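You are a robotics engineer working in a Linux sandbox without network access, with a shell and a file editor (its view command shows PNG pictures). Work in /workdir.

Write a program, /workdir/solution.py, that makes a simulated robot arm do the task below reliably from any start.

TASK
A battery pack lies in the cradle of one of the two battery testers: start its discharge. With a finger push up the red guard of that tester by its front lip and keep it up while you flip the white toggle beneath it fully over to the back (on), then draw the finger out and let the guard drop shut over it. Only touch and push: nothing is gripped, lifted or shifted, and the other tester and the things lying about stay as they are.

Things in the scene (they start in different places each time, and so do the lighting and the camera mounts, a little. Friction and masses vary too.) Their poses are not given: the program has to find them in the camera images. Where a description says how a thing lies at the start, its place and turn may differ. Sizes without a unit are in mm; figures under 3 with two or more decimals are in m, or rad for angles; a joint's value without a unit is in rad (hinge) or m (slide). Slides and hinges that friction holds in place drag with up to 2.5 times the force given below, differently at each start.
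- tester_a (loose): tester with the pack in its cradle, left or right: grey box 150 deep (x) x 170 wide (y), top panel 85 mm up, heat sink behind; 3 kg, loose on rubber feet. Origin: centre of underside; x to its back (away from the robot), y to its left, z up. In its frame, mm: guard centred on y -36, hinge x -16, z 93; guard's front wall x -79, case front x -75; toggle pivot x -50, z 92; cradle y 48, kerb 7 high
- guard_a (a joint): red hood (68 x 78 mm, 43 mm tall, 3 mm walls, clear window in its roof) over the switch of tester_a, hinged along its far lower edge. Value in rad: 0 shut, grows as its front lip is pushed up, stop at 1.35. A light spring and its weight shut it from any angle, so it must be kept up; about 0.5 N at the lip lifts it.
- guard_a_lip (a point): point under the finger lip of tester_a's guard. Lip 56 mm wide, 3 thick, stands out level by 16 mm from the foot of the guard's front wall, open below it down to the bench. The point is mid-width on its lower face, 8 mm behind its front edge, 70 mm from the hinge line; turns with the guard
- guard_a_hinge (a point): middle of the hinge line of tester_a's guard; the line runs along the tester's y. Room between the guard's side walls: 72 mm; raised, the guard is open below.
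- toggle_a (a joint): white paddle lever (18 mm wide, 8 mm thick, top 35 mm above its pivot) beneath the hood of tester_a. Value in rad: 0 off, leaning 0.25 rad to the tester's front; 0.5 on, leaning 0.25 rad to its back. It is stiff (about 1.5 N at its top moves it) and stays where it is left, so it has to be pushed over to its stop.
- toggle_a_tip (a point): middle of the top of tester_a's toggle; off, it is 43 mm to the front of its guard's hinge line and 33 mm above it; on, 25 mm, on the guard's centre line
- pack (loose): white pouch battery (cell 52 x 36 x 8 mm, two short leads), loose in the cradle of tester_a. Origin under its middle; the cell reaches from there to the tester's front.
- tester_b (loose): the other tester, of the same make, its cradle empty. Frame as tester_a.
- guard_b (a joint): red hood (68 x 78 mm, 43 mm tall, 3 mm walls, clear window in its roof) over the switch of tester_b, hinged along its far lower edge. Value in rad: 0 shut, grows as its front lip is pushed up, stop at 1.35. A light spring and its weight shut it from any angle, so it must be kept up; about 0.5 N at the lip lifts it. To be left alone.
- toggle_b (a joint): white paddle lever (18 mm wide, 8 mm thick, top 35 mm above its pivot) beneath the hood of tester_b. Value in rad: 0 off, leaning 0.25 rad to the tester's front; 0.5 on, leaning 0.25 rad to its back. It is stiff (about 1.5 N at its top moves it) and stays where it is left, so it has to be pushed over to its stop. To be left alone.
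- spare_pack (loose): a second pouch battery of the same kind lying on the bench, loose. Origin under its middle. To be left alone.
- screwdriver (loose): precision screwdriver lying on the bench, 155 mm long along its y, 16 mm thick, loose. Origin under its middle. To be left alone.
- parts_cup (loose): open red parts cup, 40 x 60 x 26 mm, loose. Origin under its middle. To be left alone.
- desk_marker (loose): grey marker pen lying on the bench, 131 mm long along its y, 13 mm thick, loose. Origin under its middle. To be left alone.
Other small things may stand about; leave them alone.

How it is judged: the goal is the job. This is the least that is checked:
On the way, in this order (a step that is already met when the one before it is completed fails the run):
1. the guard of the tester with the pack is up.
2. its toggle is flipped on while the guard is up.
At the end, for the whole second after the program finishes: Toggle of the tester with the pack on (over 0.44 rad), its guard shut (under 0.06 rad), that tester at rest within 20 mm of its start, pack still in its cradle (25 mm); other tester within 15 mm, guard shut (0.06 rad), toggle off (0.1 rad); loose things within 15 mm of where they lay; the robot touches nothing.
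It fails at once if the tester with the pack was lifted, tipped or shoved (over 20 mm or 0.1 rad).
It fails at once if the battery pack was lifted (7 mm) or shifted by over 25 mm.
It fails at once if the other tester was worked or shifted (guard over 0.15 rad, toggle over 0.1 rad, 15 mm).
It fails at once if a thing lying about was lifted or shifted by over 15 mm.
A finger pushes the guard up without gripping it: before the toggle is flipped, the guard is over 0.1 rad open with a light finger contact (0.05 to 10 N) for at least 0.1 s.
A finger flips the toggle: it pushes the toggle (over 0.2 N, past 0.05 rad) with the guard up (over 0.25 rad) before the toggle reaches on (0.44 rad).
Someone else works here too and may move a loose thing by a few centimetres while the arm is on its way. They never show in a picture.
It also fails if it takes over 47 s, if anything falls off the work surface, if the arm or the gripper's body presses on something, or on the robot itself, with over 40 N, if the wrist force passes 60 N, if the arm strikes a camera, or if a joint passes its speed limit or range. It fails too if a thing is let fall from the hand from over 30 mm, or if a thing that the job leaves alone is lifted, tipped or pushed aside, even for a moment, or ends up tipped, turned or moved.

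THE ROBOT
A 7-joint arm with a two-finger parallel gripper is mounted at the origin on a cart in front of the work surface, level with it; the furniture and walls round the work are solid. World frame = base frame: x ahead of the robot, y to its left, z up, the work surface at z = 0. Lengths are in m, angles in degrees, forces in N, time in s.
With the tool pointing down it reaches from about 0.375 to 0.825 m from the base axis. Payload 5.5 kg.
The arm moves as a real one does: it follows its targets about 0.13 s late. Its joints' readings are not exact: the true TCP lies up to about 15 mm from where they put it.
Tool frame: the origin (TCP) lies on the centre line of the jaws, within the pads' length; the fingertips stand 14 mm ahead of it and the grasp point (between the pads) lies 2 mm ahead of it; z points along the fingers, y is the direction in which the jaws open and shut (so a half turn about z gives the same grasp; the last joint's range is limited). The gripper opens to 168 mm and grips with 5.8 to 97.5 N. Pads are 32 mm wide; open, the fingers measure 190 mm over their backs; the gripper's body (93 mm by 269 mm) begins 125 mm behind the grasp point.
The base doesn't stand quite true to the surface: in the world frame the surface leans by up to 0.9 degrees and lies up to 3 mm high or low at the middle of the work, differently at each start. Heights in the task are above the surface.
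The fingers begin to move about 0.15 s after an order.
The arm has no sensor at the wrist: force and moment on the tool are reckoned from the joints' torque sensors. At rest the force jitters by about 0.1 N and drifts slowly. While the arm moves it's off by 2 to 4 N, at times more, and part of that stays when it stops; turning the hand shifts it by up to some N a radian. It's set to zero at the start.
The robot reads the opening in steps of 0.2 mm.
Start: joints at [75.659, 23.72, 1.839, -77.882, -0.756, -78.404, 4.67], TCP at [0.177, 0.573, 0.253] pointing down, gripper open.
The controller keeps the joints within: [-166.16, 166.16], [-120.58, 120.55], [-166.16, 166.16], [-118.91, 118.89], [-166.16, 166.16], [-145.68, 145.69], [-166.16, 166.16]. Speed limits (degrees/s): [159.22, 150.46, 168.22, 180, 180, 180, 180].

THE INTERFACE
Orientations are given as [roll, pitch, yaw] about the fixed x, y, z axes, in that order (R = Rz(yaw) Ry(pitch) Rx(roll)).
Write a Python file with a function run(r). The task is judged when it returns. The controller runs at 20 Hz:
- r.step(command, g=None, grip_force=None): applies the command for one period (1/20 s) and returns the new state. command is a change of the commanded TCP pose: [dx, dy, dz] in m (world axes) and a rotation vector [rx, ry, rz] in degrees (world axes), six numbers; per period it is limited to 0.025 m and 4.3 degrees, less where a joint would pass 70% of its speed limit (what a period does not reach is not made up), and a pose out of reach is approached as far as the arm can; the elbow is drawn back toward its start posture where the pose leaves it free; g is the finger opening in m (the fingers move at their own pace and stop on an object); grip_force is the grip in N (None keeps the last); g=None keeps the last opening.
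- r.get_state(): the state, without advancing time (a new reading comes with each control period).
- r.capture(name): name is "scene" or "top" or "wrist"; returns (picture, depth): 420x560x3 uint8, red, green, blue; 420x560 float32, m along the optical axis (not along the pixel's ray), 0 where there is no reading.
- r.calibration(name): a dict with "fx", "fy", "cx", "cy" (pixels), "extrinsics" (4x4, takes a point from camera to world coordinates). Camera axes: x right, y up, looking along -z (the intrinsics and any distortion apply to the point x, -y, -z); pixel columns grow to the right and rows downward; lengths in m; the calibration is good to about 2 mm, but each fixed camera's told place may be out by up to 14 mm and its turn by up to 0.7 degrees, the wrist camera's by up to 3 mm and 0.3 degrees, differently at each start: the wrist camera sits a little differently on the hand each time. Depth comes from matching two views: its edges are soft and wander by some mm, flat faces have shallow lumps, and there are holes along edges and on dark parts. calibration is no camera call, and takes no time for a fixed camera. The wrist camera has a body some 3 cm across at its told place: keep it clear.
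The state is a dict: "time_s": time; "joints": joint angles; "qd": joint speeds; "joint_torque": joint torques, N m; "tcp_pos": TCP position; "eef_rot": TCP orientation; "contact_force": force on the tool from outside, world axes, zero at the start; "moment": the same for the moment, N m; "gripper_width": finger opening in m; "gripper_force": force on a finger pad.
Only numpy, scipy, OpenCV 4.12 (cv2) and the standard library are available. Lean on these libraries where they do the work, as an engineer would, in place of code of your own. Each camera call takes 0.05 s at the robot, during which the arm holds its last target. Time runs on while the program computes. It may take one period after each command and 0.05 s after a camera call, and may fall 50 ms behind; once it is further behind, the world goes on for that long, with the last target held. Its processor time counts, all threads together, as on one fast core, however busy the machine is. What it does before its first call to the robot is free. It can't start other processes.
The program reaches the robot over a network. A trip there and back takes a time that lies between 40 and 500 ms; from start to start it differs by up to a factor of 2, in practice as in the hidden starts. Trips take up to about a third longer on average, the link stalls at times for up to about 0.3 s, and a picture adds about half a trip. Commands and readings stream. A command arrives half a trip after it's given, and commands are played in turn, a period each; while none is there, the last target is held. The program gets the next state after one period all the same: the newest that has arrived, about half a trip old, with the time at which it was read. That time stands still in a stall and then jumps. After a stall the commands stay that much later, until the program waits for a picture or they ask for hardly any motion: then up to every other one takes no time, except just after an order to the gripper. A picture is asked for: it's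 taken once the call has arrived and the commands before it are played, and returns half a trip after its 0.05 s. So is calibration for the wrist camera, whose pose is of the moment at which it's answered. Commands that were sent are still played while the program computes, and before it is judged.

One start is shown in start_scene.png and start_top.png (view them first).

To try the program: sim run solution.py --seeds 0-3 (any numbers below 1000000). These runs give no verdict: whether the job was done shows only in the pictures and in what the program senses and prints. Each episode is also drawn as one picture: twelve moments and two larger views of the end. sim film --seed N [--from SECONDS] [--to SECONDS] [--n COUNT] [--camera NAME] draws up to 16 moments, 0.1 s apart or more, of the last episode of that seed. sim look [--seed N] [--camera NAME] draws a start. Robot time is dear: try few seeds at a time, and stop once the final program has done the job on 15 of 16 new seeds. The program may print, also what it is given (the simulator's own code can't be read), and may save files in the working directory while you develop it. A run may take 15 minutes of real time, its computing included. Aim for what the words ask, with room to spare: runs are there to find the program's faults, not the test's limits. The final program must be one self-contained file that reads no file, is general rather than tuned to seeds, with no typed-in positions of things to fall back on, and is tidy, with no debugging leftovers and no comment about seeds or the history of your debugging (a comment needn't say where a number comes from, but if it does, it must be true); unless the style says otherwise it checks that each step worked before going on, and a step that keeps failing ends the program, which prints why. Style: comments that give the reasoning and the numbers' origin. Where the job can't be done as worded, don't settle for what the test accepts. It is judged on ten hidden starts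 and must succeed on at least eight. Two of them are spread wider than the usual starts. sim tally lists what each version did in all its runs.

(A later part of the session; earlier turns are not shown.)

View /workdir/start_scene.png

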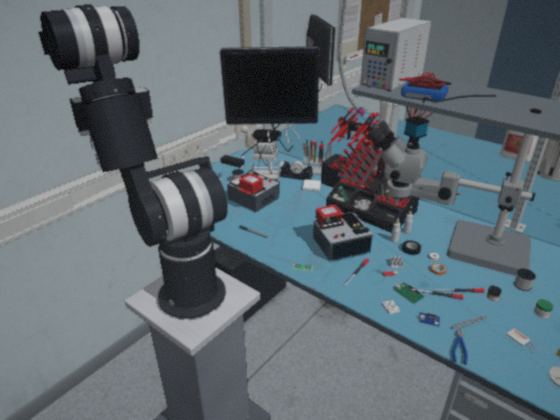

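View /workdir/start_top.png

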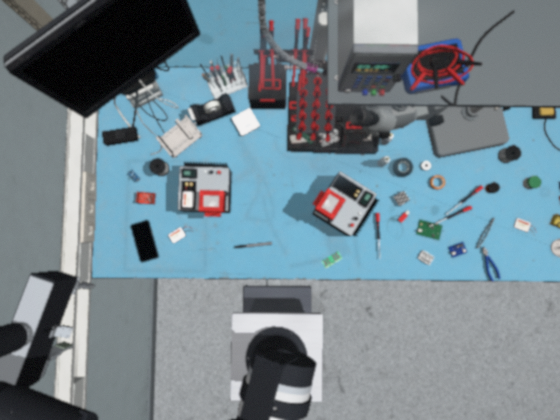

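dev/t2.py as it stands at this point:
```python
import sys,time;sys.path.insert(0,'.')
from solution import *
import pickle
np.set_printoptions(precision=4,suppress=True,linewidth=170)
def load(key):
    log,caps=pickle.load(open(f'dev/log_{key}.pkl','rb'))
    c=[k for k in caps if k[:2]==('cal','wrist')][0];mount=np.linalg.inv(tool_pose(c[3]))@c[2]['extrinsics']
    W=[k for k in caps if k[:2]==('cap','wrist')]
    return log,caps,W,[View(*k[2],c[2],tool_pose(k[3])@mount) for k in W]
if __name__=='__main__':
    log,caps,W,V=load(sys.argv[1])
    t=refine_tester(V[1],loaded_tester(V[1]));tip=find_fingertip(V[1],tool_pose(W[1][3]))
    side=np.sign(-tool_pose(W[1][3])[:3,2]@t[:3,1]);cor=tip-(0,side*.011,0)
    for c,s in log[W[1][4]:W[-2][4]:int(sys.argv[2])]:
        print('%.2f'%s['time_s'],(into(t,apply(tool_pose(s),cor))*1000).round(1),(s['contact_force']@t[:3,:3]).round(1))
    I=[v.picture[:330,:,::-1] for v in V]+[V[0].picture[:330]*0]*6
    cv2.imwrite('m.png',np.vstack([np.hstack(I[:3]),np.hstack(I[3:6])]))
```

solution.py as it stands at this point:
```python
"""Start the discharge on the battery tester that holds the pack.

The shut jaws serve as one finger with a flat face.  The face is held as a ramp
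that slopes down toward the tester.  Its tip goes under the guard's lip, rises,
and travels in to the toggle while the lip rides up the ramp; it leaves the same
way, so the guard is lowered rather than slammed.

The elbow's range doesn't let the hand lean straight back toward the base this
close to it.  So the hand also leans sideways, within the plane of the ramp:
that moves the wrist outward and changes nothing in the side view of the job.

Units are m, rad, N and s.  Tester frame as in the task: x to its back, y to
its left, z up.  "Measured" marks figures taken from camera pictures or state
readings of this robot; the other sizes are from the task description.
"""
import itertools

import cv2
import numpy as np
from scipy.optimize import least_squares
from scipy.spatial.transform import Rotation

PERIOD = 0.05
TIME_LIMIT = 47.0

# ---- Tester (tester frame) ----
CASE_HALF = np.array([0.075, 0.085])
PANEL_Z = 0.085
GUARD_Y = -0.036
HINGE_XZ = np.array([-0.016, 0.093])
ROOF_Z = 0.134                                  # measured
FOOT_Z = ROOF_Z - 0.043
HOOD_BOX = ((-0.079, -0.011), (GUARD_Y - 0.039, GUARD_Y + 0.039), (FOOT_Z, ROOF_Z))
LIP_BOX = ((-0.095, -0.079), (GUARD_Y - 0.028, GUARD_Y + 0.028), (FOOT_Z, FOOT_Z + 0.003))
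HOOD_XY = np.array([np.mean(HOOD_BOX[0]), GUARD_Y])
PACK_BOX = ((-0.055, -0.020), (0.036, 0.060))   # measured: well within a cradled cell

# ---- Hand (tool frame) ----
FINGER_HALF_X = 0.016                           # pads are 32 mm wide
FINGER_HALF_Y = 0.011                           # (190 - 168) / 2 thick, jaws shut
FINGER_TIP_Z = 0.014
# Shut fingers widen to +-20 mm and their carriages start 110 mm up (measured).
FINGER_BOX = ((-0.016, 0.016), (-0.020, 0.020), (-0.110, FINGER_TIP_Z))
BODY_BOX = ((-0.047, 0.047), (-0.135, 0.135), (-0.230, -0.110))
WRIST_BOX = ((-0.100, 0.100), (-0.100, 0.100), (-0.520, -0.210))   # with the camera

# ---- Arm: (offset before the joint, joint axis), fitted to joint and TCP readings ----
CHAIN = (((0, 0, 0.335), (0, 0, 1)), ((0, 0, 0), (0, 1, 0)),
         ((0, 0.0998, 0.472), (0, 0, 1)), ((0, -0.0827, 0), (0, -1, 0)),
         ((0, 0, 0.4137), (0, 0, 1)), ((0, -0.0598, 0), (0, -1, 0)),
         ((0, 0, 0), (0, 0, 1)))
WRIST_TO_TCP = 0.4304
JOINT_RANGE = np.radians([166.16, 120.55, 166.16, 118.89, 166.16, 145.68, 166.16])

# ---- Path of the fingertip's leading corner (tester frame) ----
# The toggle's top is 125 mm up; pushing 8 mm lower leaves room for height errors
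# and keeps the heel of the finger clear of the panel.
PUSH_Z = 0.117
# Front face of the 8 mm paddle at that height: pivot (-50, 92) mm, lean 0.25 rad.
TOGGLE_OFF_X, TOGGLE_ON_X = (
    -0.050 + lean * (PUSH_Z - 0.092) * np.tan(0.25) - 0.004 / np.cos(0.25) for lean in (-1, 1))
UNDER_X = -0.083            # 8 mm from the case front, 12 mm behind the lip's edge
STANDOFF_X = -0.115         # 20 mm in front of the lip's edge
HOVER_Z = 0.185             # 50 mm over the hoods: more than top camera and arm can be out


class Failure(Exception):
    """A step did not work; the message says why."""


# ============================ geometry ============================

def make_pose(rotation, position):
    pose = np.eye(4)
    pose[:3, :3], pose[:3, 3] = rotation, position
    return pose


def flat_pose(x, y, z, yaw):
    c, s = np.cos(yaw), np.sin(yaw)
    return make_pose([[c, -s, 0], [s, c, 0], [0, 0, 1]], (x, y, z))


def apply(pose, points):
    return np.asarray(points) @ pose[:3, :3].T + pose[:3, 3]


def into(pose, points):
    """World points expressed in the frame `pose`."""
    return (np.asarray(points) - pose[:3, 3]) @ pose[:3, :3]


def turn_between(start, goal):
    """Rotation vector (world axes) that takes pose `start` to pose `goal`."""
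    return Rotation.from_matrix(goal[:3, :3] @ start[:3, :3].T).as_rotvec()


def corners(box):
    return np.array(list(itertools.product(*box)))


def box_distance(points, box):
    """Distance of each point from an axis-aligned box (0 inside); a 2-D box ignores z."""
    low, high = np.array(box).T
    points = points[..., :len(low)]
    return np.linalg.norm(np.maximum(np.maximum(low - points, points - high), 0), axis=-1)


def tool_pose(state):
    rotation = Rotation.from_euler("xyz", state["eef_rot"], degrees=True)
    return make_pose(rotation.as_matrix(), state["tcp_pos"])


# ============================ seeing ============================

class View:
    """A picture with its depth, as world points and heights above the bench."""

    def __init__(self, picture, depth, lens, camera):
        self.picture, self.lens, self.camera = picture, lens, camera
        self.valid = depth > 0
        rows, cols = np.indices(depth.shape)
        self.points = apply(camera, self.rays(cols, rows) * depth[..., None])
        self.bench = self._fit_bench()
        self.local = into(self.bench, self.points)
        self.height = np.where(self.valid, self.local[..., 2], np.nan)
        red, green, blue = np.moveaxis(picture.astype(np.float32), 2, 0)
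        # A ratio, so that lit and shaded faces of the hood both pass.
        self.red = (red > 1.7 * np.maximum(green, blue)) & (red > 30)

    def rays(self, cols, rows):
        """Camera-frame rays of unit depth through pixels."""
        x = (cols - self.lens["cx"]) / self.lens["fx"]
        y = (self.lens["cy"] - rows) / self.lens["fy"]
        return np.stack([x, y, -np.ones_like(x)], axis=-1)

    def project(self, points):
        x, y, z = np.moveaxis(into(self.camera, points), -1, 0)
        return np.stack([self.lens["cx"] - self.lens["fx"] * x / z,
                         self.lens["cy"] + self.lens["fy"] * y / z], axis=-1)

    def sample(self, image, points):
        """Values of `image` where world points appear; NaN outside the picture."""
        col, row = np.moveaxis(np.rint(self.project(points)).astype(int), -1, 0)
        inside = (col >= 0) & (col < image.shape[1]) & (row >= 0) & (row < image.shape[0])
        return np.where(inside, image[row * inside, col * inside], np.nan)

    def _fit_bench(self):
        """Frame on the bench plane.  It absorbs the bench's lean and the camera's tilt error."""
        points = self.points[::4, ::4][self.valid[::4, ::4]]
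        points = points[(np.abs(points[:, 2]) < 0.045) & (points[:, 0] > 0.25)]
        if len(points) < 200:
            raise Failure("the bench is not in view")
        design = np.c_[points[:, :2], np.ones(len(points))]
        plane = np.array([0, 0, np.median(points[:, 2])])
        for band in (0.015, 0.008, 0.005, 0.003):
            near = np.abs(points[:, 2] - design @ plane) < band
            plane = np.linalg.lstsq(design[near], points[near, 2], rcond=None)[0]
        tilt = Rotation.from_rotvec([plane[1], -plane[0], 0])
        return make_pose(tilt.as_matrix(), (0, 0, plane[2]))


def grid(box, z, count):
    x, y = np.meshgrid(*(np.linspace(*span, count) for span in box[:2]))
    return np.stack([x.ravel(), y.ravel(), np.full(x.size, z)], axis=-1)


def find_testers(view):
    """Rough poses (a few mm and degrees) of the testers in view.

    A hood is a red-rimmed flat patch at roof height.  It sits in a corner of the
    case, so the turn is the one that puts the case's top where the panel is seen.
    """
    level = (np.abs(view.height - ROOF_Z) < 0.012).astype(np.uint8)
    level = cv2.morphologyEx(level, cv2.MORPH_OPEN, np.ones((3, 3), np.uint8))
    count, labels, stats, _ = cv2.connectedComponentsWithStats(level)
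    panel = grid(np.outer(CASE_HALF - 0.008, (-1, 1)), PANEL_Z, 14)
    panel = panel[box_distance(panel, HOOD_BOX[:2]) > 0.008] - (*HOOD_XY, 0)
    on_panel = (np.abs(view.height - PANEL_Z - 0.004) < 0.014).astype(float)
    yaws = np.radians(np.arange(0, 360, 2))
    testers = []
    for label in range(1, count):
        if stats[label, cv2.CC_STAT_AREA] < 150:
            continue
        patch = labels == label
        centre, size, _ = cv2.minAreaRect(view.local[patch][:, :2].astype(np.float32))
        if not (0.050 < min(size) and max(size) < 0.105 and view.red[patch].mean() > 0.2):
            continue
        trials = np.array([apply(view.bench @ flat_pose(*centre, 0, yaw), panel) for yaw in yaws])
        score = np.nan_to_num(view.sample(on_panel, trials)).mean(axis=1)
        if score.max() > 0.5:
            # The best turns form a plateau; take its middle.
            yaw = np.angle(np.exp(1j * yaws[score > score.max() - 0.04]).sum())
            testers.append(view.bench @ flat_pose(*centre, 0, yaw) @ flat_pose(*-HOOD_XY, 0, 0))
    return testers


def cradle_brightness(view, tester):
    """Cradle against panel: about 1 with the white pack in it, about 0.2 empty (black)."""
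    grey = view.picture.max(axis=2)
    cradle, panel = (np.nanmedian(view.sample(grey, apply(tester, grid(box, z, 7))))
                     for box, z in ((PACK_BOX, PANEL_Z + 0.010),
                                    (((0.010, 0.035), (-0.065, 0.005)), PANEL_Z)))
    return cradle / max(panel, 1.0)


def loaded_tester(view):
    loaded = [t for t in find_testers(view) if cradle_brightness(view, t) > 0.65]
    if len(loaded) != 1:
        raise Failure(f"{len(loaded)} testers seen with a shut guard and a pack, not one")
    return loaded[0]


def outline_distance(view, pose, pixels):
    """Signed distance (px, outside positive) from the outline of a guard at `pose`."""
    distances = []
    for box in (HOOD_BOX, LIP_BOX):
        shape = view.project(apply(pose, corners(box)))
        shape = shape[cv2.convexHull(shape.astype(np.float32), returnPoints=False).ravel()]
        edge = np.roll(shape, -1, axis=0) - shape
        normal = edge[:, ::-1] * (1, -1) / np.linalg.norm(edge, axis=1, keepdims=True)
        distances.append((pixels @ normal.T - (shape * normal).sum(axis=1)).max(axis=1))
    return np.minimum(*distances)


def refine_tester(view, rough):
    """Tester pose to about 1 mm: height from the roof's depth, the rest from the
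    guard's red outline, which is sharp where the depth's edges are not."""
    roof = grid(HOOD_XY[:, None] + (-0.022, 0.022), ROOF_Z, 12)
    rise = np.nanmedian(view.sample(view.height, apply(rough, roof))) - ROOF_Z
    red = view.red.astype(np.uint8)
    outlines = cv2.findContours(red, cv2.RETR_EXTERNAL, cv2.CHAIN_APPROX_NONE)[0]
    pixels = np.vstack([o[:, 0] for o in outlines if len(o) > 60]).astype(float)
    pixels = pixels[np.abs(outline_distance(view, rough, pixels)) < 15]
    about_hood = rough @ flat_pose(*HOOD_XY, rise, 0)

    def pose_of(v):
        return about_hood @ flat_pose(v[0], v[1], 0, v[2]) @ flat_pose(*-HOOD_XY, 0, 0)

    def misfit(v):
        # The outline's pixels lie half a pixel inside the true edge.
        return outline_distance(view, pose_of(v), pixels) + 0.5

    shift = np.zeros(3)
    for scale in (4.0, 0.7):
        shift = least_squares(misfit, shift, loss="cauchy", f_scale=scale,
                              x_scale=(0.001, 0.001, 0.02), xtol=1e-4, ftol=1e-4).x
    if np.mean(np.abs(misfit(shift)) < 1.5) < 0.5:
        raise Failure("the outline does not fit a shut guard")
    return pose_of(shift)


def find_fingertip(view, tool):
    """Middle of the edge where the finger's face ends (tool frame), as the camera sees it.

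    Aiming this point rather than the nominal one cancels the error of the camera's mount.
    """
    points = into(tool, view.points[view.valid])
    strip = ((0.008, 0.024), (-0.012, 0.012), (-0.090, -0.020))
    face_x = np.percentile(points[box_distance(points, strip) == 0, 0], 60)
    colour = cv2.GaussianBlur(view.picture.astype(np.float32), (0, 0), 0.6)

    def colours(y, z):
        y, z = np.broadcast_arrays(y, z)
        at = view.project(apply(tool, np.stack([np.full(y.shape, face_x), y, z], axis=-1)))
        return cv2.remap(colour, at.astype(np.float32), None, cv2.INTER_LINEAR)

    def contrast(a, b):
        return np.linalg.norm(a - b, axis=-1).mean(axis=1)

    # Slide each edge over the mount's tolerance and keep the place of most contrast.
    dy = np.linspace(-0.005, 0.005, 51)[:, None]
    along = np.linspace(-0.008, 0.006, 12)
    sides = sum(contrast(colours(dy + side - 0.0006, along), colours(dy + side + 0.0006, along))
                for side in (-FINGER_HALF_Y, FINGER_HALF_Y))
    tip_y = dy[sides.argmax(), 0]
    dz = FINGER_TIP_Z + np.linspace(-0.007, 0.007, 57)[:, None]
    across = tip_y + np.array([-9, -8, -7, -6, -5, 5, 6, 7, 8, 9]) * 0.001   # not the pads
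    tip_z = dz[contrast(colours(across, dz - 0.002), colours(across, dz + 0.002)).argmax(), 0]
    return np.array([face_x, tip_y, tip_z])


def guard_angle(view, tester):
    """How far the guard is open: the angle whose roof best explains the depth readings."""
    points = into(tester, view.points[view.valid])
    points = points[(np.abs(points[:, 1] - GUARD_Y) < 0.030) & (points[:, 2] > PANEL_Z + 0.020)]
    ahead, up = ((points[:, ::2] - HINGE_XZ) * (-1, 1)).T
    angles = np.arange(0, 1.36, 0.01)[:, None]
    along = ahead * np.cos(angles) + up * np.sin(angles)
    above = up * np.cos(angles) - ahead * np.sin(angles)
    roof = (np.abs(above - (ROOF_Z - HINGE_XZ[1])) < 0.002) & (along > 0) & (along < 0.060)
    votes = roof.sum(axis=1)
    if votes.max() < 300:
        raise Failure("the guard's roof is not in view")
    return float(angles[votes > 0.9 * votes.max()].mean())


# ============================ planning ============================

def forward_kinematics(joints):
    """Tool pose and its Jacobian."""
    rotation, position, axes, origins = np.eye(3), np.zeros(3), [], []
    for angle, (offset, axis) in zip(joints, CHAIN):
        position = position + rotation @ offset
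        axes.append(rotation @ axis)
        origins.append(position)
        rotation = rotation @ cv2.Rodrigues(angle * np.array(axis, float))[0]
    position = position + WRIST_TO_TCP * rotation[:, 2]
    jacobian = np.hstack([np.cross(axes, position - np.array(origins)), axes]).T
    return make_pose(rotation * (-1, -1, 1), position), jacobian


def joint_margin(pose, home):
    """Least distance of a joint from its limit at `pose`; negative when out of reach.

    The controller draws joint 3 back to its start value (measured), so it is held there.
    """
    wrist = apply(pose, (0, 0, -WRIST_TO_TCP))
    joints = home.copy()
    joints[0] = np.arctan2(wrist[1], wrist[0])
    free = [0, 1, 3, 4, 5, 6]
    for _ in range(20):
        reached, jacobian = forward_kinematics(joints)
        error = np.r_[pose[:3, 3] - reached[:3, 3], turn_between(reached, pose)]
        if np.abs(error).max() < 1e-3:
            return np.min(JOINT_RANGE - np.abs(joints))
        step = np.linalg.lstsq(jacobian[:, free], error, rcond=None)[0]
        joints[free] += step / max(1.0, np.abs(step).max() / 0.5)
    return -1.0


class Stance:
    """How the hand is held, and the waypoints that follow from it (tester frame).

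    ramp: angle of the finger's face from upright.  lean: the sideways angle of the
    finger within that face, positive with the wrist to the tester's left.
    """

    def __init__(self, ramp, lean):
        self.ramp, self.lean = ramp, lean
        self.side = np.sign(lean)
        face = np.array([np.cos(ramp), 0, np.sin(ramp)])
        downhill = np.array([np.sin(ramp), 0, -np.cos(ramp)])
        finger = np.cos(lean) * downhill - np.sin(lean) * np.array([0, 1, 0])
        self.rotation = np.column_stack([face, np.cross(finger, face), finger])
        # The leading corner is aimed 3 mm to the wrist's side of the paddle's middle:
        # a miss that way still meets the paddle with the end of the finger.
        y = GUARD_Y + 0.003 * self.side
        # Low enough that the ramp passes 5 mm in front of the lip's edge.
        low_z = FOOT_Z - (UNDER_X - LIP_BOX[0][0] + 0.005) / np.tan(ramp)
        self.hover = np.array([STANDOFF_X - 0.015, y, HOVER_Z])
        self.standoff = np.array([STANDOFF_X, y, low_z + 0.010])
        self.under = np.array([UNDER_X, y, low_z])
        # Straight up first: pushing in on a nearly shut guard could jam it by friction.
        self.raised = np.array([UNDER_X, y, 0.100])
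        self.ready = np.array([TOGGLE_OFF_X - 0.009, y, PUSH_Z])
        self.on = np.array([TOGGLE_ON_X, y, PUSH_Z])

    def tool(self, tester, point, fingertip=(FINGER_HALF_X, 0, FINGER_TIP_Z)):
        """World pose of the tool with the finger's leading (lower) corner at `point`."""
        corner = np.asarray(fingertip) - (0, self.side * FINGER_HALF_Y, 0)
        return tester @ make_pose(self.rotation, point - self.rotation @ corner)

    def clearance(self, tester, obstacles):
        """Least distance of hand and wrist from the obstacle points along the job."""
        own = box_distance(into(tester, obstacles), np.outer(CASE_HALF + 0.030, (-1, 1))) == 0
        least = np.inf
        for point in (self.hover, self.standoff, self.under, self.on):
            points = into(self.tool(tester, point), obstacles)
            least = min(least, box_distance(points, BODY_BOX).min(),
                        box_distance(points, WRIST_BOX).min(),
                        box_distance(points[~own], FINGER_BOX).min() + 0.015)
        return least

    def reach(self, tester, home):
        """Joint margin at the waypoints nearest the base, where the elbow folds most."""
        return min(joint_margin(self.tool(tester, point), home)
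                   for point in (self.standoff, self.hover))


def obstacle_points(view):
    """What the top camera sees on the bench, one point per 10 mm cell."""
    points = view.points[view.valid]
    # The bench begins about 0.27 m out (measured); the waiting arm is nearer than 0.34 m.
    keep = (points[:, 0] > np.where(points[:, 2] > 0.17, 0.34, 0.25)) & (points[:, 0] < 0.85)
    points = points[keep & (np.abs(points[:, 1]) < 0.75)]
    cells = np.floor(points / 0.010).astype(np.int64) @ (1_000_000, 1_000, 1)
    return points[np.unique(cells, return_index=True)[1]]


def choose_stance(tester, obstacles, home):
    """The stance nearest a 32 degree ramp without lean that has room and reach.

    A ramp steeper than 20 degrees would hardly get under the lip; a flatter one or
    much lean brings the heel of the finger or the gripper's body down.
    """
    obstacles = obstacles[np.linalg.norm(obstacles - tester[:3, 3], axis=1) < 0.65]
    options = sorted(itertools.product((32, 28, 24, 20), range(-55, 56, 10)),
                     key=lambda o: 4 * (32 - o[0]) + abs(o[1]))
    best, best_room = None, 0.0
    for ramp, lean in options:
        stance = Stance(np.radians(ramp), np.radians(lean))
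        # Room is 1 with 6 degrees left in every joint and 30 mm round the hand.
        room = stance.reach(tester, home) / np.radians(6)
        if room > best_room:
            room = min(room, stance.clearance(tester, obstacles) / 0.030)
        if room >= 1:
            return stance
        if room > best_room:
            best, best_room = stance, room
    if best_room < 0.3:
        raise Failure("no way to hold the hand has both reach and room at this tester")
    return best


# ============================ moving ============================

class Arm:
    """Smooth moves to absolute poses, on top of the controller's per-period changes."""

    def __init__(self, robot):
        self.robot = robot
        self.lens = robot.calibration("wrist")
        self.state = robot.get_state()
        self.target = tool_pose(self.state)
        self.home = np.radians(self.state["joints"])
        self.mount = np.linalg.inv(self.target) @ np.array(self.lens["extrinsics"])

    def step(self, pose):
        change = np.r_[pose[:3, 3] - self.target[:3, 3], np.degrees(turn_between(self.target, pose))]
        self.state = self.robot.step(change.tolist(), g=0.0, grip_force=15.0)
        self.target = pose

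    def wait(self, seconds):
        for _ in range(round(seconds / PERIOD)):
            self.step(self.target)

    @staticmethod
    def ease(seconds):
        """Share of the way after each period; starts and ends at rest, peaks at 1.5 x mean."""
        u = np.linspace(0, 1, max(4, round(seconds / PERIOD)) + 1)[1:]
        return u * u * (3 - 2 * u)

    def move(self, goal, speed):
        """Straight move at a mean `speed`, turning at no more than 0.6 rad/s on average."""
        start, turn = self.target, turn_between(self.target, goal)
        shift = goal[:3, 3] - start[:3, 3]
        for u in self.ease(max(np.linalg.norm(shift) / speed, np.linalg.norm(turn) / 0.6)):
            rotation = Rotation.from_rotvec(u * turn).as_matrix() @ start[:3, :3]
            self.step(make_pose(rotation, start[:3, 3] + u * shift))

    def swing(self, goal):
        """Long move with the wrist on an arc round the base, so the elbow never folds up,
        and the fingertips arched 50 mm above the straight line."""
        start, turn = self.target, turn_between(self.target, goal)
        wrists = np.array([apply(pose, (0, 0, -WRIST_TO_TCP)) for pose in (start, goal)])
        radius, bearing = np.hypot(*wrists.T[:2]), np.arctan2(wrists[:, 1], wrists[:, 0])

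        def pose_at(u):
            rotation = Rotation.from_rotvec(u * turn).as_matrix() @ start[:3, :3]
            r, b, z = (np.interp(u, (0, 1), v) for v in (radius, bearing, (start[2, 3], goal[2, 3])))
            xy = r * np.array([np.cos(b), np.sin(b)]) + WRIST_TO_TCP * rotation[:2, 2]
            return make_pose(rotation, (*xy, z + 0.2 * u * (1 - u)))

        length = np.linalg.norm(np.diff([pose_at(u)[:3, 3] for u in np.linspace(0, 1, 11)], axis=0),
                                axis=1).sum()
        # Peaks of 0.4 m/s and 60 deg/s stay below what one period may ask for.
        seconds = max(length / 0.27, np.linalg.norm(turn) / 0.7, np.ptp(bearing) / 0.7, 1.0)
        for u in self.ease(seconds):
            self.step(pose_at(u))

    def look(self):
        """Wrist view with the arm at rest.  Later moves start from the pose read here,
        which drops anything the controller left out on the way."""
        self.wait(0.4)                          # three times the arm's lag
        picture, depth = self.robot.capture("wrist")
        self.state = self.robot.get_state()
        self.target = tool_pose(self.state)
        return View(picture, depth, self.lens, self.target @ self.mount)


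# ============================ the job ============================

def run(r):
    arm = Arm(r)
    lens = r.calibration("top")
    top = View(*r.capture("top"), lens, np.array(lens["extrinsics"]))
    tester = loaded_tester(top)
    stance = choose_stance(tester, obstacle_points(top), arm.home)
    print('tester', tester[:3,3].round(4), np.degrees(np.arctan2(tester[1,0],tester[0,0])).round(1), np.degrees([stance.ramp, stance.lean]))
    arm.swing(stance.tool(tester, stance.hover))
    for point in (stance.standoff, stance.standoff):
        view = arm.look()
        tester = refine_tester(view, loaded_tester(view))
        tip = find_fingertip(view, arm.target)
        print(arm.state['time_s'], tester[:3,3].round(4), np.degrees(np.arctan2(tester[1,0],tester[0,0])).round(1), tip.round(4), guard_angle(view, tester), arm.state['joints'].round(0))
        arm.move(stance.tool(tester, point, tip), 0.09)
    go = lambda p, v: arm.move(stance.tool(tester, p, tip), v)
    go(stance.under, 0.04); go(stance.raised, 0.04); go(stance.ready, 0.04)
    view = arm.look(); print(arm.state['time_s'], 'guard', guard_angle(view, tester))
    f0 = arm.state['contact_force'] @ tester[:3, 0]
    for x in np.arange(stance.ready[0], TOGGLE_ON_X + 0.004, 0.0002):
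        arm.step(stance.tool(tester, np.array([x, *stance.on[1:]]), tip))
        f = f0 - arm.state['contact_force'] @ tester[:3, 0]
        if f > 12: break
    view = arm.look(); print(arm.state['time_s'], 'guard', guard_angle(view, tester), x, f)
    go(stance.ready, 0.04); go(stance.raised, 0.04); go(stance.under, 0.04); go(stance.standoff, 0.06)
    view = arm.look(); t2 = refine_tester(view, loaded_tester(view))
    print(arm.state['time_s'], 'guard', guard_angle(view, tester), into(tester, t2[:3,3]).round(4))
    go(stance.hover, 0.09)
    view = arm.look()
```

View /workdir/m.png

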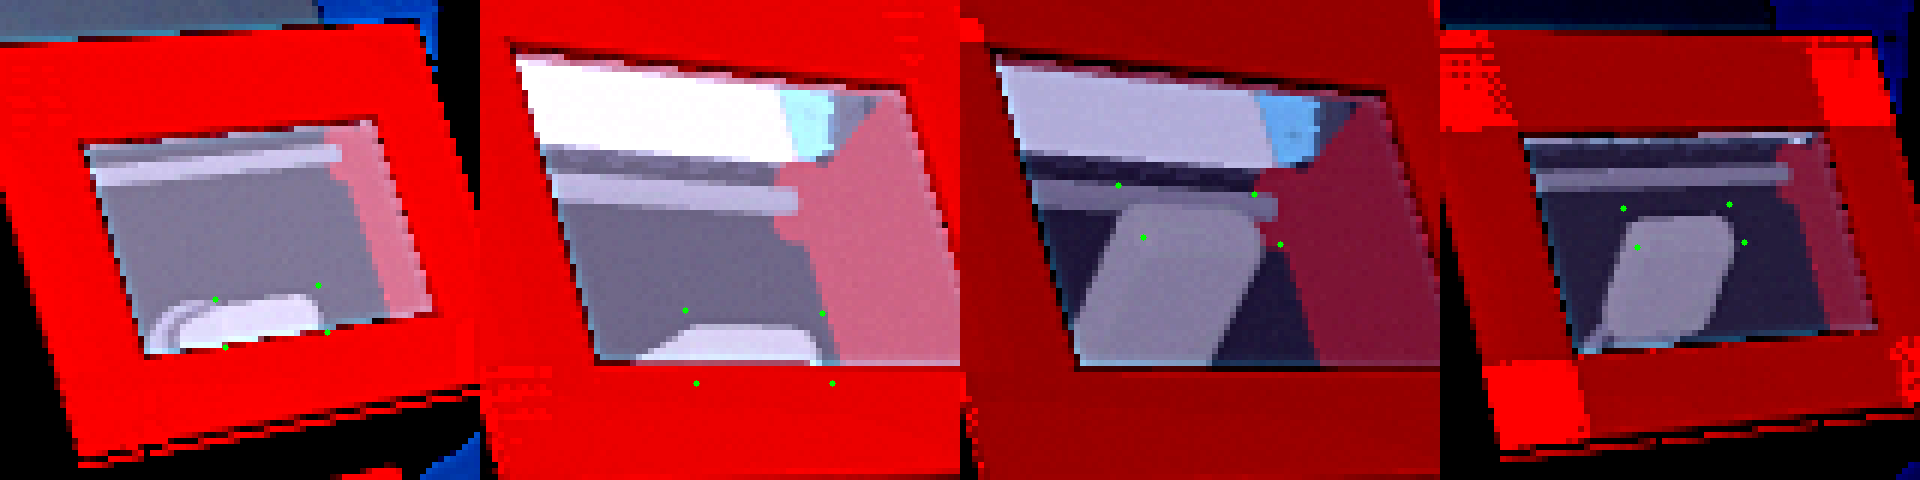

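```bash
cd /workdir; python3 - <<'E'
s=open('solution.py').read()
def rep(a,b):
    global s
    assert s.count(a)==1,a
    s=s.replace(a,b)
def between(a,b,new):
    global s
    i=s.index(a);j=s.index(b,i) if b else len(s)
    s=s[:i]+new+s[j:]
rep('''and travels in to the toggle while the lip rides up the ramp; it leaves the same
way, so the guard is lowered rather than slammed.''','''and travels in to the toggle while the lip rides up the ramp.  On the way out it
lowers the guard most of the way before letting it drop.''')
rep('''PACK_BOX =''','''LIP_RADIUS = HINGE_XZ[0] - LIP_BOX[0][0]        # hinge to the lip's front edge
TOGGLE_PIVOT = np.array([-0.050, GUARD_Y, 0.092])
PACK_BOX =''')
rep('''    -0.050 + lean * (PUSH_Z - 0.092) * np.tan(0.25) - 0.004 / np.cos(0.25) for lean in (-1, 1))''',
'''    TOGGLE_PIVOT[0] + (PUSH_Z - TOGGLE_PIVOT[2]) * np.tan(lean) - 0.004 / np.cos(lean)
    for lean in (-0.25, 0.25))''')
rep('''can be out

''','''can be out
# The lip slides up the ramp only once guard angle + ramp angle exceeds the friction
# angle; below that it wedges (measured: at 47 degrees).  62 allows friction up to 1.9.
FREE_SLIDING = np.radians(62)

''')
between('def cradle_brightness','def outline_distance','''def cradle_brightness(view, tester):
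    """Cradle against panel; measured: about 1.1 with the white pack, 0.2 empty (black)."""
    white = view.picture.min(axis=2)
    bare_panel = ((0.010, 0.035), (-0.065, 0.005))
    cradle, panel = (np.nanmedian(view.sample(white, apply(tester, grid(box, z, 7))))
                     for box, z in ((PACK_BOX, PANEL_Z + 0.010), (bare_panel, PANEL_Z)))
    return np.nan_to_num(cradle / max(panel, 1.0))


def loaded_tester(view):
    """The tester with the pack.  The limits leave room for a shadow halving either patch."""
    testers = sorted(find_testers(view), key=lambda t: -cradle_brightness(view, t))
    first, second = ([cradle_brightness(view, t) for t in testers] + [0, 0])[:2]
    if first < max(0.45, 1.3 * second):
        raise Failure(f"of {len(testers)} testers seen, none clearly holds the pack")
    return testers[0]


''')
rep('''    pixels = np.vstack([o[:, 0] for o in outlines if len(o) > 60]).astype(float)
    pixels = pixels[np.abs(outline_distance(view, rough, pixels)) < 15]
''','''    pixels = np.vstack([np.empty((0, 2))] + [o[:, 0] for o in outlines if len(o) > 60])
    pixels = pixels[np.abs(outline_distance(view, rough, pixels)) < 15]
    if len(pixels) < 100 or not abs(rise) < 0.030:
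        return None
''')
rep('''guard's red outline, which is sharp where the depth's edges are not."""''','''guard's red outline, which is sharp where the depth's edges are not.
    None if no shut guard fits there."""''')
rep('''    if np.mean(np.abs(misfit(shift)) < 1.5) < 0.5:
        raise Failure("the outline does not fit a shut guard")
    return pose_of(shift)
''','''    return pose_of(shift) if np.mean(np.abs(misfit(shift)) < 1.5) > 0.5 else None


def track_tester(view, last):
    """Find the tester again near its `last` pose; someone may have moved it a few cm."""
    # The other tester's centre is at least a case's depth (150 mm) away.
    near = [t for t in find_testers(view) if distance(t, last) < 0.090]
    for rough in near + [last]:
        tester = refine_tester(view, rough)
        if tester is not None:
            return tester
    raise Failure("the wrist camera does not find the tester with its guard shut")
''')
rep('''def corners(box):''','''def distance(a, b):
    return np.linalg.norm(a[:3, 3] - b[:3, 3])


def corners(box):''')
rep('''    face_x = np.percentile(points[box_distance(points, strip) == 0, 0], 60)
''','''    face = points[box_distance(points, strip) == 0, 0]
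    if len(face) < 50:
        raise Failure("the shut fingers are not in view")
    face_x = np.percentile(face, 60)            # soft depth edges only ever read too low
''')
rep('''# ============================ planning''','''def toggle_angle(view, tester):
    """Toggle's value, read through the window: where the white paddle's far edge is.

    Its top is rounded (measured), so that edge lies half the paddle's thickness from
    a line 31 mm above the pivot, square to the line of sight.
    """
    values = np.arange(-0.05, 0.58, 0.005)
    lean = values[:, None] - 0.25
    across = np.linspace(-0.004, 0.004, 9)
    top = TOGGLE_PIVOT + np.stack(
        np.broadcast_arrays(0.031 * np.sin(lean), across, 0.031 * np.cos(lean)), axis=-1)
    sight = into(tester, view.camera[:3, 3]) - top.mean(axis=(0, 1))
    back = np.array([sight[2], 0, -sight[0]]) / np.hypot(sight[0], sight[2])
    green = view.picture[..., 1].astype(np.float32)     # the red frame counts as dark
    inside, outside = (
        cv2.remap(green, view.project(apply(tester, top + reach * back)).astype(np.float32),
                  None, cv2.INTER_LINEAR).mean(axis=1) for reach in (0.003, 0.005))
    edge = inside - outside
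    if edge.max() < 4:
        raise Failure("the toggle cannot be made out through the window")
    return float(np.median(values[edge > 0.8 * edge.max()]))


# ============================ planning''')
between("        # Low enough that the ramp","    def tool(self",'''        # The ramp first meets the lip this far up from the leading corner.
        first_touch = (UNDER_X - LIP_BOX[0][0]) / np.sin(ramp)
        # Lift along the lip's own arc and a little outward, so the lip only ever slips
        # down the ramp (to 11 mm from its end), until it is free to slide up it.
        angles = np.linspace(0, FREE_SLIDING - ramp, 8)
        lip = np.c_[HINGE_XZ[0] - LIP_RADIUS * np.cos(angles), np.full(8, y),
                    FOOT_Z + LIP_RADIUS * np.sin(angles)]
        self.lift = lip + np.linspace(first_touch, 0.011, 8)[:, None] * downhill
        # Low enough that the ramp passes 5 mm in front of the lip's edge.
        self.under = self.lift[0] - (0, 0, 0.005 / np.tan(ramp))
        self.standoff = np.array([STANDOFF_X, y, self.under[2] + 0.010])
        self.hover = np.array([STANDOFF_X - 0.015, y, HOVER_Z])
        self.ready = np.array([TOGGLE_OFF_X - 0.006, y, PUSH_Z])
        self.on = np.array([TOGGLE_ON_X, y, PUSH_Z])
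        # Out always away from the hinge, so again the lip can't wedge.  It slips off the
        # fingertip about 10 mm above its rest.
        self.way_out = np.array([[-0.078, y, PUSH_Z], [-0.098, y, 0.096], [STANDOFF_X, y, 0.096]])
        # From here the camera looks steeply through the window, past the fingertip.
        self.inspect = np.array([-0.080, y, HOVER_Z])

''')
between("    def clearance(","    def reach(",'''    def room(self, tester, obstacles):
        """Least clearance along the job, as a share of what is wanted.

        Body and wrist want 45 mm from other things, which may be moved after the top
        picture; 20 mm from this tester, which is tracked.  The fingers want 15 mm.
        """
        own = apply(tester, np.vstack([grid(np.outer(CASE_HALF, (-1, 1)), PANEL_Z + 0.015, 12),
                                       grid(HOOD_BOX, ROOF_Z, 6)]))
        least = np.inf
        for point in (self.hover, self.standoff, self.under, self.on, self.inspect):
            tool = self.tool(tester, point)
            points = into(tool, obstacles)
            least = min(least, box_distance(points, BODY_BOX).min() / 0.045,
                        box_distance(points, WRIST_BOX).min() / 0.045,
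                        box_distance(points, FINGER_BOX).min() / 0.015,
                        box_distance(into(tool, own), BODY_BOX).min() / 0.020)
        return least

''')
between("    def reach(","# ============================ moving",'''    def reach(self, tester, home):
        """Joint margin where the elbow folds most, as a share of the 6 degrees wanted."""
        return min(joint_margin(self.tool(tester, point), home)
                   for point in (self.standoff, self.way_out[-1])) / np.radians(6)


def obstacle_points(view, tester):
    """What the top camera sees round `tester`, one point per 12 mm cell."""
    points = view.points[view.valid]
    # The bench begins about 0.27 m out; the waiting arm is nearer than 0.34 m (measured).
    points = points[points[:, 0] > np.where(points[:, 2] > 0.17, 0.34, 0.25)]
    local = into(tester, points)
    other = box_distance(local, np.outer(CASE_HALF + 0.030, (-1, 1))) > 0
    points = points[other & (local[:, 0] < 0.20) & (np.abs(local[:, 1]) < 0.60)]
    cells = np.floor(points / 0.012).astype(np.int64) @ (1_000_000, 1_000, 1)
    return points[np.unique(cells, return_index=True)[1]]


def choose_stance(tester, obstacles, home, sides=(-1, 1)):
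    """The stance nearest a 32 degree ramp without lean that has room and reach.

    A ramp more upright than 20 degrees would hardly get under the lip; a flatter one
    or much lean brings the heel of the finger or the gripper's body down.
    """
    options = sorted(itertools.product((32, 28, 24, 20), range(10, 56, 5), sides),
                     key=lambda o: 4 * (32 - o[0]) + o[1])
    best, best_share = None, 0.3
    for ramp, lean, side in options:
        stance = Stance(np.radians(ramp), side * np.radians(lean))
        share = stance.reach(tester, home)
        if share > best_share:
            share = min(share, stance.room(tester, obstacles))
        if share >= 1:
            return stance
        if share > best_share:
            best, best_share = stance, share
    if best is None:
        raise Failure("no way to hold the hand has both reach and room at this tester")
    return best


''')
rep('''    wrist = apply(pose, (0, 0, -WRIST_TO_TCP))
    joints = home.copy()
''','''    wrist = apply(pose, (0, 0, -WRIST_TO_TCP))
    if np.linalg.norm(wrist - CHAIN[0][0]) < 0.43:      # the folded elbow spans about 0.45 m
        return -1.0
    joints = home.copy()
''')
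between("    def move(self","    def swing(",'''    def move(self, goals, speed):
        """Move through the poses `goals` without stopping, at a mean `speed`,
        turning to the last one's attitude at no more than 0.6 rad/s on average."""
        start, turn = self.target, turn_between(self.target, goals[-1])
        path = np.array([pose[:3, 3] for pose in (start, *goals)])
        length = np.r_[0, np.cumsum(np.linalg.norm(np.diff(path, axis=0), axis=1))]
        for u in self.ease(max(length[-1] / speed, np.linalg.norm(turn) / 0.6)):
            rotation = Rotation.from_rotvec(u * turn).as_matrix() @ start[:3, :3]
            self.step(make_pose(rotation, [np.interp(u * length[-1], length, c) for c in path.T]))

''')
between("def run(r):",None,'''class Job:
    """The steps of the task.  Each checks its result and raises Failure if it is wrong."""

    def __init__(self, robot):
        self.arm = Arm(robot)
        lens = robot.calibration("top")
        top = View(*robot.capture("top"), lens, np.array(lens["extrinsics"]))
        self.tester = loaded_tester(top)
        self.obstacles = obstacle_points(top, self.tester)
        self.stance = choose_stance(self.tester, self.obstacles, self.arm.home)
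        self.fingertip = np.array([FINGER_HALF_X, 0, FINGER_TIP_Z])

    def tool(self, point):
        return self.stance.tool(self.tester, point, self.fingertip)

    def go(self, *points, speed):
        self.arm.move([self.tool(point) for point in points], speed)

    def survey(self):
        """Locate the tester with the wrist camera, which cancels the arm's own position error."""
        view = self.arm.look()
        self.tester = track_tester(view, self.tester)
        return view

    def approach(self):
        """From above the tester to just in front of the lip, with both measured from there."""
        self.survey()
        if self.stance.reach(self.tester, self.arm.home) < 0.5:
            self.stance = choose_stance(self.tester, self.obstacles, self.arm.home,
                                        sides=(self.stance.side,))
        # Line up overhead first if the tester is far from where it was expected.
        if distance(self.arm.target, self.tool(self.stance.hover)) > 0.015:
            self.go(self.stance.hover, speed=0.08)
        for _ in range(3):
            self.go(self.stance.standoff, speed=0.09)
            view = self.survey()
            self.fingertip = find_fingertip(view, self.arm.target)
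            goal = self.tool(self.stance.standoff)
            if (distance(self.arm.target, goal) < 0.008
                    and np.linalg.norm(turn_between(self.arm.target, goal)) < 0.05):
                return
        raise Failure("the finger does not come to rest in front of the lip")

    def lift_guard(self):
        self.go(self.stance.under, speed=0.04)
        self.go(*self.stance.lift, speed=0.04)
        self.go(self.stance.ready, speed=0.025)
        angle = guard_angle(self.arm.look(), self.tester)
        # By the geometry it stands at 0.65 to 0.7 rad here.
        if angle < 0.45:
            raise Failure(f"the guard is not up on the finger ({angle:.2f} rad)")
        print(f"guard up at {angle:.2f} rad")

    def push_toggle(self):
        """Push until the stop is felt, and no further: the tester slides at about 10 N (measured).

        The last 6 mm are crept at 2 mm/s, so the link's delay costs about 1 mm.  The force
        reading has an offset of several N, so only a rise over its lowest level counts.
        """
        forward = np.array([1.0, 0, 0])
        self.go(self.stance.on - 0.006 * forward, speed=0.010)
        goal, axis = self.tool(self.stance.on)[:3, 3], self.tester[:3, 0]
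        resistance = []
        for beyond in np.arange(-0.006, 0.003, 0.002 * PERIOD):
            self.arm.step(self.tool(self.stance.on + beyond * forward))
            resistance.append(-self.arm.state["contact_force"] @ axis)
            short = (goal - self.arm.state["tcp_pos"]) @ axis
            # Further than 4 mm from the stop the level is still settling.
            if short > 0.004:
                del resistance[:-3]
            level = np.convolve(resistance, np.ones(3) / 3, "valid")
            if short < 0.002 and level[-1] - level.min() > 2.5:
                print(f"toggle's stop felt {-1000 * short:+.1f} mm from where it was expected")
                return
        print("no distinct stop felt within 3 mm beyond where it was expected")

    def withdraw(self):
        self.go(*self.stance.way_out, speed=0.045)
        self.go(self.stance.hover, speed=0.10)

    def verify(self):
        self.go(self.stance.inspect, speed=0.08)
        view = self.survey()
        guard, toggle = guard_angle(view, self.tester), toggle_angle(view, self.tester)
        print(f"guard seen at {guard:.2f} rad, toggle at {toggle:.2f} rad")
        if guard > 0.05:
            raise Failure("the guard has not dropped shut")
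        if toggle < 0.455:                      # the task's 0.44 plus half a pixel
            raise Failure("the toggle is not fully over")

    def attempt(self):
        self.approach()
        try:
            self.lift_guard()
            self.push_toggle()
        finally:
            self.withdraw()
        self.verify()


def run(r):
    try:
        job = Job(r)
    except Failure as why:
        print(f"stopped before moving: {why}")
        return
    job.arm.swing(job.tool(job.stance.hover))
    for _ in range(3):
        began = job.arm.state["time_s"]
        try:
            job.attempt()
            print("done: discharge started")
            return
        except Failure as why:
            print(f"attempt failed: {why}")
        job.go(job.stance.hover, speed=0.08)
        # Try again only if a whole attempt (measured: about 17 s, more on a slow link) still fits.
        now = job.arm.state["time_s"]
        if now + max(now - began, 19.0) > TIME_LIMIT - 1.0:
            break
    print("gave up: no tries or no time left")
''')
open('solution.py','w').write(s)
E
cat > dev/t4.py <<'E'
from t2 import *
log,caps,W,V=load('92179961')
home=np.radians(caps[0][3]['joints'])
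for i in (0,1,-2,-1):
    v=V[i];t=refine_tester(v,loaded_tester(v))
    try: print(toggle_angle(v,t))
    except Failure as e: print(e)
for r in (32,28,20):
    s=Stance(np.radians(r),.6);print(r,(s.lift[:,::2]*1000).round(1).tolist(),s.under)
g=np.mgrid[.25:.8:.03,-.7:.7:.03].reshape(2,-1).T;ob=np.c_[g,np.zeros(len(g))]
for x in (.44,.48,.52,.6,.68):
  for y in (-.3,-.2,-.1,-.03,.05,.12,.2,.3):
    o=[]
    for yaw in (-40,-25,0,25,40):
        t=flat_pose(x,y,0,np.radians(yaw));t0=time.time()
        try:
            s=choose_stance(t,ob,home,sides=(np.sign(y),));o.append('%2d/%+3d r%.1f c%.1f'%(round(np.degrees(s.ramp)),round(np.degrees(s.lean)),min(9,s.reach(t,home)),s.room(t,ob)))
        except Failure: o.append('      none      ')
    print('%.2f %+.2f'%(x,y),' | '.join(o))
E
OPENBLAS_NUM_THREADS=1 python3 dev/t4.py
```

```text
-0.022500000000000017
-0.022500000000000017
0.5624999999999996
0.5024999999999997
32 [[-83.0, 71.8], [-83.7, 79.1], [-83.9, 86.4], [-83.7, 93.6], [-83.0, 100.7], [-81.9, 107.7], [-80.5, 114.5], [-78.6, 121.2]] [-0.083  -0.033   0.0638]
28 [[-83.0, 68.4], [-83.7, 77.0], [-83.8, 85.4], [-83.4, 93.8], [-82.4, 102.1], [-80.9, 110.1], [-78.9, 117.9], [-76.3, 125.5]] [-0.083 -0.033  0.059]
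20 [[-83.0, 58.0], [-83.7, 69.5], [-83.6, 80.9], [-82.7, 92.1], [-80.9, 103.1], [-78.3, 113.7], [-75.0, 123.9], [-70.9, 133.5]] [-0.083  -0.033   0.0443]
0.44 -0.30 28/-55 r0.7 c0.6 | 28/-40 r1.2 c1.2 | 32/-20 r1.9 c2.1 | 32/-10 r4.0 c2.6 | 32/-10 r6.4 c2.6
0.44 -0.20       none       | 24/-50 r0.4 c0.5 | 32/-30 r1.1 c1.5 | 32/-10 r1.5 c2.6 | 32/-10 r3.7 c2.6
0.44 -0.10       none       |       none       | 20/-40 r0.8 c0.9 | 32/-25 r1.8 c1.8 | 32/-10 r1.4 c2.6
0.44 -0.03       none       |       none       | 28/-50 r0.4 c0.4 | 32/-30 r1.1 c1.6 | 32/-20 r1.7 c2.1
0.44 +0.05 32/+35 r1.5 c1.3 | 32/+45 r0.8 c0.7 |       none       |       none       |       none      
0.44 +0.12 32/+25 r1.4 c1.8 | 32/+40 r1.6 c1.0 |       none       |       none       |       none      
0.44 +0.20 32/+15 r1.5 c2.3 | 32/+30 r1.9 c1.6 | 24/+45 r0.6 c0.6 |       none       |       none      
0.44 +0.30 32/+10 r3.2 c2.6 | 32/+15 r1.6 c2.4 | 32/+35 r1.1 c1.3 |       none       |       none      
0.48 -0.30 20/-50 r0.7 c0.3 | 20/-35 r1.3 c1.1 | 32/-15 r1.2 c2.3 | 32/-10 r4.4 c2.6 | 32/-10 r6.9 c2.6
0.48 -0.20       none       | 28/-50 r0.4 c0.4 | 32/-30 r1.4 c1.6 | 32/-10 r1.9 c2.6 | 32/-10 r4.2 c2.6
0.48 -0.10       none       |       none       | 24/-40 r1.1 c0.9 | 32/-20 r1.5 c2.1 | 32/-10 r2.0 c2.6
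0.48 -0.03       none       |       none       | 20/-45 r0.6 c0.5 | 32/-30 r1.7 c1.5 | 32/-15 r1.5 c2.3
0.48 +0.05 32/+30 r1.3 c1.6 | 24/+40 r0.8 c0.9 |       none       |       none       |       none      
0.48 +0.12 32/+25 r1.9 c1.8 | 32/+35 r1.2 c1.3 |       none       |       none       |       none      
0.48 +0.20 32/+15 r1.9 c2.3 | 32/+25 r1.3 c1.8 | 28/+45 r0.7 c0.7 |       none       |       none      
0.48 +0.30 32/+10 r3.5 c2.6 | 32/+15 r1.9 c2.4 | 32/+35 r1.3 c1.3 |       none       |       none      
0.52 -0.30 24/-50 r0.6 c0.3 | 24/-35 r1.3 c1.3 | 32/-15 r1.6 c2.3 | 32/-10 r4.8 c2.6 | 32/-10 r7.5 c2.6
0.52 -0.20       none       | 20/-45 r0.6 c0.6 | 32/-30 r1.8 c1.6 | 32/-10 r2.4 c2.6 | 32/-10 r4.8 c2.6
0.52 -0.10       none       |       none       | 20/-35 r1.2 c1.1 | 32/-15 r1.2 c2.3 | 32/-10 r2.6 c2.6
0.52 -0.03       none       |       none       | 28/-45 r0.7 c0.7 | 32/-25 r1.5 c1.8 | 32/-10 r1.3 c2.6
0.52 +0.05 32/+30 r2.0 c1.5 | 32/+40 r1.1 c1.0 |       none       |       none       |       none      
0.52 +0.12 32/+20 r1.6 c2.1 | 32/+35 r1.8 c1.3 |       none       |       none       |       none      
0.52 +0.20 32/+10 r1.4 c2.6 | 32/+25 r1.8 c1.8 | 32/+45 r0.8 c0.8 |       none       |       none      
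0.52 +0.30 32/+10 r4.0 c2.6 | 32/+10 r1.2 c2.6 | 32/+35 r1.6 c1.3 |       none       |       none      
0.60 -0.30 24/-45 r0.7 c0.7 | 32/-35 r1.3 c1.3 | 32/-10 r1.6 c2.6 | 32/-10 r5.9 c2.6 | 32/-10 r9.0 c2.6
0.60 -0.20       none       | 20/-40 r1.0 c0.9 | 32/-20 r1.2 c2.1 | 32/-10 r3.5 c2.6 | 32/-10 r6.2 c2.6
0.60 -0.10       none       |       none       | 32/-35 r1.5 c1.3 | 32/-10 r1.6 c2.6 | 32/-10 r4.0 c2.6
0.60 -0.03       none       |       none       | 20/-35 r1.3 c1.2 | 32/-15 r1.2 c2.3 | 32/-10 r2.8 c2.6
0.60 +0.05 32/+20 r1.5 c2.1 | 32/+35 r1.6 c1.3 |       none       |       none       |       none      
0.60 +0.12 32/+15 r1.9 c2.4 | 32/+25 r1.1 c1.8 | 24/+45 r0.6 c0.6 |       none       |       none      
0.60 +0.20 32/+10 r2.6 c2.6 | 32/+20 r1.9 c2.1 | 28/+40 r1.2 c1.0 |       none       |       none      
0.60 +0.30 32/+10 r5.1 c2.6 | 32/+10 r2.1 c2.6 | 32/+30 r1.5 c1.5 | 24/+50 r0.7 c0.4 |       none      
0.68 -0.30 20/-30 r1.2 c1.5 | 32/-25 r1.1 c1.8 | 32/-10 r2.8 c2.6 | 32/-10 r7.3 c2.6 | 32/-10 r9.0 c2.6
0.68 -0.20       none       | 24/-35 r1.3 c1.3 | 32/-15 r1.7 c2.3 | 32/-10 r4.9 c2.6 | 32/-10 r7.9 c2.6
0.68 -0.10       none       | 20/-45 r0.9 c0.6 | 32/-25 r1.4 c1.8 | 32/-10 r3.0 c2.6 | 32/-10 r5.7 c2.6
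0.68 -0.03       none       |       none       | 32/-35 r1.6 c1.3 | 32/-10 r2.0 c2.6 | 32/-10 r4.5 c2.6
0.68 +0.05 32/+10 r1.0 c2.6 | 32/+25 r1.3 c1.8 | 24/+45 r0.7 c0.6 |       none       | 20/+10 r0.8 c1.8
0.68 +0.12 32/+10 r2.3 c2.6 | 32/+20 r1.6 c2.1 | 24/+40 r1.3 c0.9 |       none       | 20/+10 r0.4 c1.8
0.68 +0.20 32/+10 r4.0 c2.6 | 32/+10 r1.2 c2.6 | 32/+35 r1.2 c1.3 |       none       |       none      
0.68 +0.30 32/+10 r6.6 c2.6 | 32/+10 r3.4 c2.6 | 32/+25 r1.7 c1.8 | 20/+35 r0.7 c0.8 | 20/+10 r0.3 c1.8
```

```bash
cd /workdir; cat > dev/t5.py <<'E'
# poses of testers from the free "look" pictures (colour only), to learn the spread
from t2 import *
log,caps,W,V=load('92179961')
lens=[k for k in caps if k[:2]==('cal','top')][0][2];top=View(*[k for k in caps if k[:2]==('cap','top')][0][2],lens,lens['extrinsics'])
def back(px,z):
    d=top.rays(px[0],px[1])@top.camera[:3,:3].T;o=top.camera[:3,3];return o+d*(z-o[2])/d[2]
res=[]
import glob
files=[f'pics/look_{i}.png' for i in list(range(1,7))+list(range(9,len(glob.glob('pics/look_*'))+1))]
for f in files:
    im=cv2.imread(f)[:,:,::-1].astype(float);red=((im[...,0]>1.6*im[...,1])&(im[...,0]>110)).astype('uint8');red[:150]=0
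    red=cv2.morphologyEx(red,cv2.MORPH_CLOSE,np.ones((2,2)))
    blue=(im[...,2]>im[...,0]*1.25).astype(float);T=[]
    for c in cv2.findContours(red,cv2.RETR_EXTERNAL,cv2.CHAIN_APPROX_NONE)[0]:
        h=cv2.convexHull(c)
        if not 380<cv2.contourArea(h)<900: continue
        m=cv2.moments(h);p=back(np.array([m['m10'],m['m01']])/m['m00'],.13)
        g=grid(((-.075,.09),(-.085,.085)),.095,20);ys=np.radians(np.arange(-180,180,2))
        P=[flat_pose(*p[:2],0,y)@flat_pose(-HOOD_XY[0]+.003,-HOOD_XY[1],0,0) for y in ys]
        sc=np.array([top.sample(blue,apply(t,g)).mean() for t in P]);i=sc.argmin();t=P[i]
        T.append((np.median(top.sample(im.min(2),apply(t,grid(PACK_BOX,.1,6)))),t[0,3],t[1,3],np.degrees(ys[i])))
    if len(T)==2: T.sort(reverse=True);res.append(T[0][1:]+T[1][1:])
res=np.array(res);np.save('dev/layouts.npy',res);print(len(files),len(res));print(res.round(2))
E
for s in $(seq 22 59); do sim look --seed $s --camera top >/dev/null; done; OPENBLAS_NUM_THREADS=1 python3 dev/t5.py
```

```text
60 60
[[   0.59    0.06  -16.      0.56   -0.18  144.  ]
 [   0.59   -0.17   26.      0.48    0.2    -8.  ]
 [   0.56    0.21   12.      0.58   -0.06   40.  ]
 [   0.5    -0.15   -6.      0.62    0.16 -106.  ]
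 [   0.58    0.08   -6.      0.54   -0.21  158.  ]
 [   0.49   -0.22    2.      0.56    0.08   48.  ]
 [   0.68    0.16   10.      0.56   -0.09  -24.  ]
 [   0.53   -0.03    2.      0.5     0.2    16.  ]
 [   0.55    0.23   30.      0.5    -0.06   80.  ]
 [   0.53   -0.18    8.      0.64    0.13  -70.  ]
 [   0.69    0.21  -10.      0.54   -0.21   56.  ]
 [   0.52    0.05  -14.      0.43   -0.21  -76.  ]
 [   0.48   -0.16  -14.      0.62    0.07  134.  ]
 [   0.53   -0.24    8.      0.64    0.06   60.  ]
 [   0.54   -0.1     4.      0.55    0.12   34.  ]
 [   0.54    0.13  -28.      0.53   -0.28 -180.  ]
 [   0.52   -0.11   20.      0.63    0.16 -166.  ]
 [   0.65    0.13  -16.      0.52   -0.15    2.  ]
 [   0.54   -0.19    0.      0.66    0.11   46.  ]
 [   0.56   -0.06   14.      0.64    0.18   68.  ]
 [   0.5    -0.14   -6.      0.62    0.2   110.  ]
 [   0.6     0.13  -32.      0.5    -0.08  -86.  ]
 [   0.46   -0.2    -4.      0.64    0.16  -22.  ]
 [   0.66    0.15   -4.      0.53   -0.19  -14.  ]
 [   0.53   -0.26    8.      0.54    0.17 -118.  ]
 [   0.63    0.13   -8.      0.54   -0.23  144.  ]
 [   0.64    0.18    0.      0.53   -0.13  -22.  ]
 [   0.54   -0.21  -36.      0.6     0.09    4.  ]
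 [   0.57    0.11  -18.      0.61   -0.14  -92.  ]
 [   0.55    0.25   -8.      0.46   -0.18  -98.  ]
 [   0.5     0.24    4.      0.57   -0.2  -158.  ]
 [   0.53   -0.23  -12.      0.5     0.1    40.  ]
 [   0.57   -0.16    8.      0.6     0.16  178.  ]
 [   0.57   -0.14   12.      0.63    0.2    14.  ]
 [   0.53    0.13    4.      0.53   -0.26  108.  ]
 [   0.5    -0.13    8.      0.49    0.18  132.  ]
 [   0.57    0.22    6.      0.52   -0.2    80.  ]
 [   0.5    -0.27    4.      0.53    0.1     8.  ]
 [   0.65    0.1    20.      0.52   -0.17 -160.  ]
 [   0.59   -0.09  -12.      0.48    0.14  168.  ]
 [   0.52   -0.2   -10.      0.56    0.08  -92.  ]
 [   0.55    0.1    24.      0.49   -0.17  -54.  ]
 [   0.57    0.07  -16.      0.53   -0.19   62.  ]
 [   0.56    0.1     2.      0.58   -0.18 -144.  ]
 [   0.49    0.22   38.      0.49   -0.03   62.  ]
 [   0.58    0.26   12.      0.47   -0.14 -106.  ]
 [   0.63    0.08    0.      0.55   -0.23  162.  ]
 [   0.59    0.05    0.      0.52   -0.16  -86.  ]
 [   0.64    0.13  -14.      0.53   -0.06  156.  ]
 [   0.64    0.13   16.      0.59   -0.12   -8.  ]
 [   0.51    0.23    4.      0.53   -0.08  172.  ]
 [   0.49   -0.21  -30.      0.52    0.21  -26.  ]
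 [   0.55   -0.08   -6.      0.53    0.26   -4.  ]
 [   0.59   -0.18   20.      0.62    0.03  106.  ]
 [   0.46   -0.26   -8.      0.64    0.18  -68.  ]
 [   0.54   -0.11  -12.      0.54    0.19 -176.  ]
 [   0.58    0.15   14.      0.51   -0.11   -2.  ]
 [   0.51    0.16    6.      0.49   -0.11   50.  ]
 [   0.5    -0.18    2.      0.51    0.2   -12.  ]
 [   0.55   -0.09   12.      0.54    0.32 -102.  ]]
```

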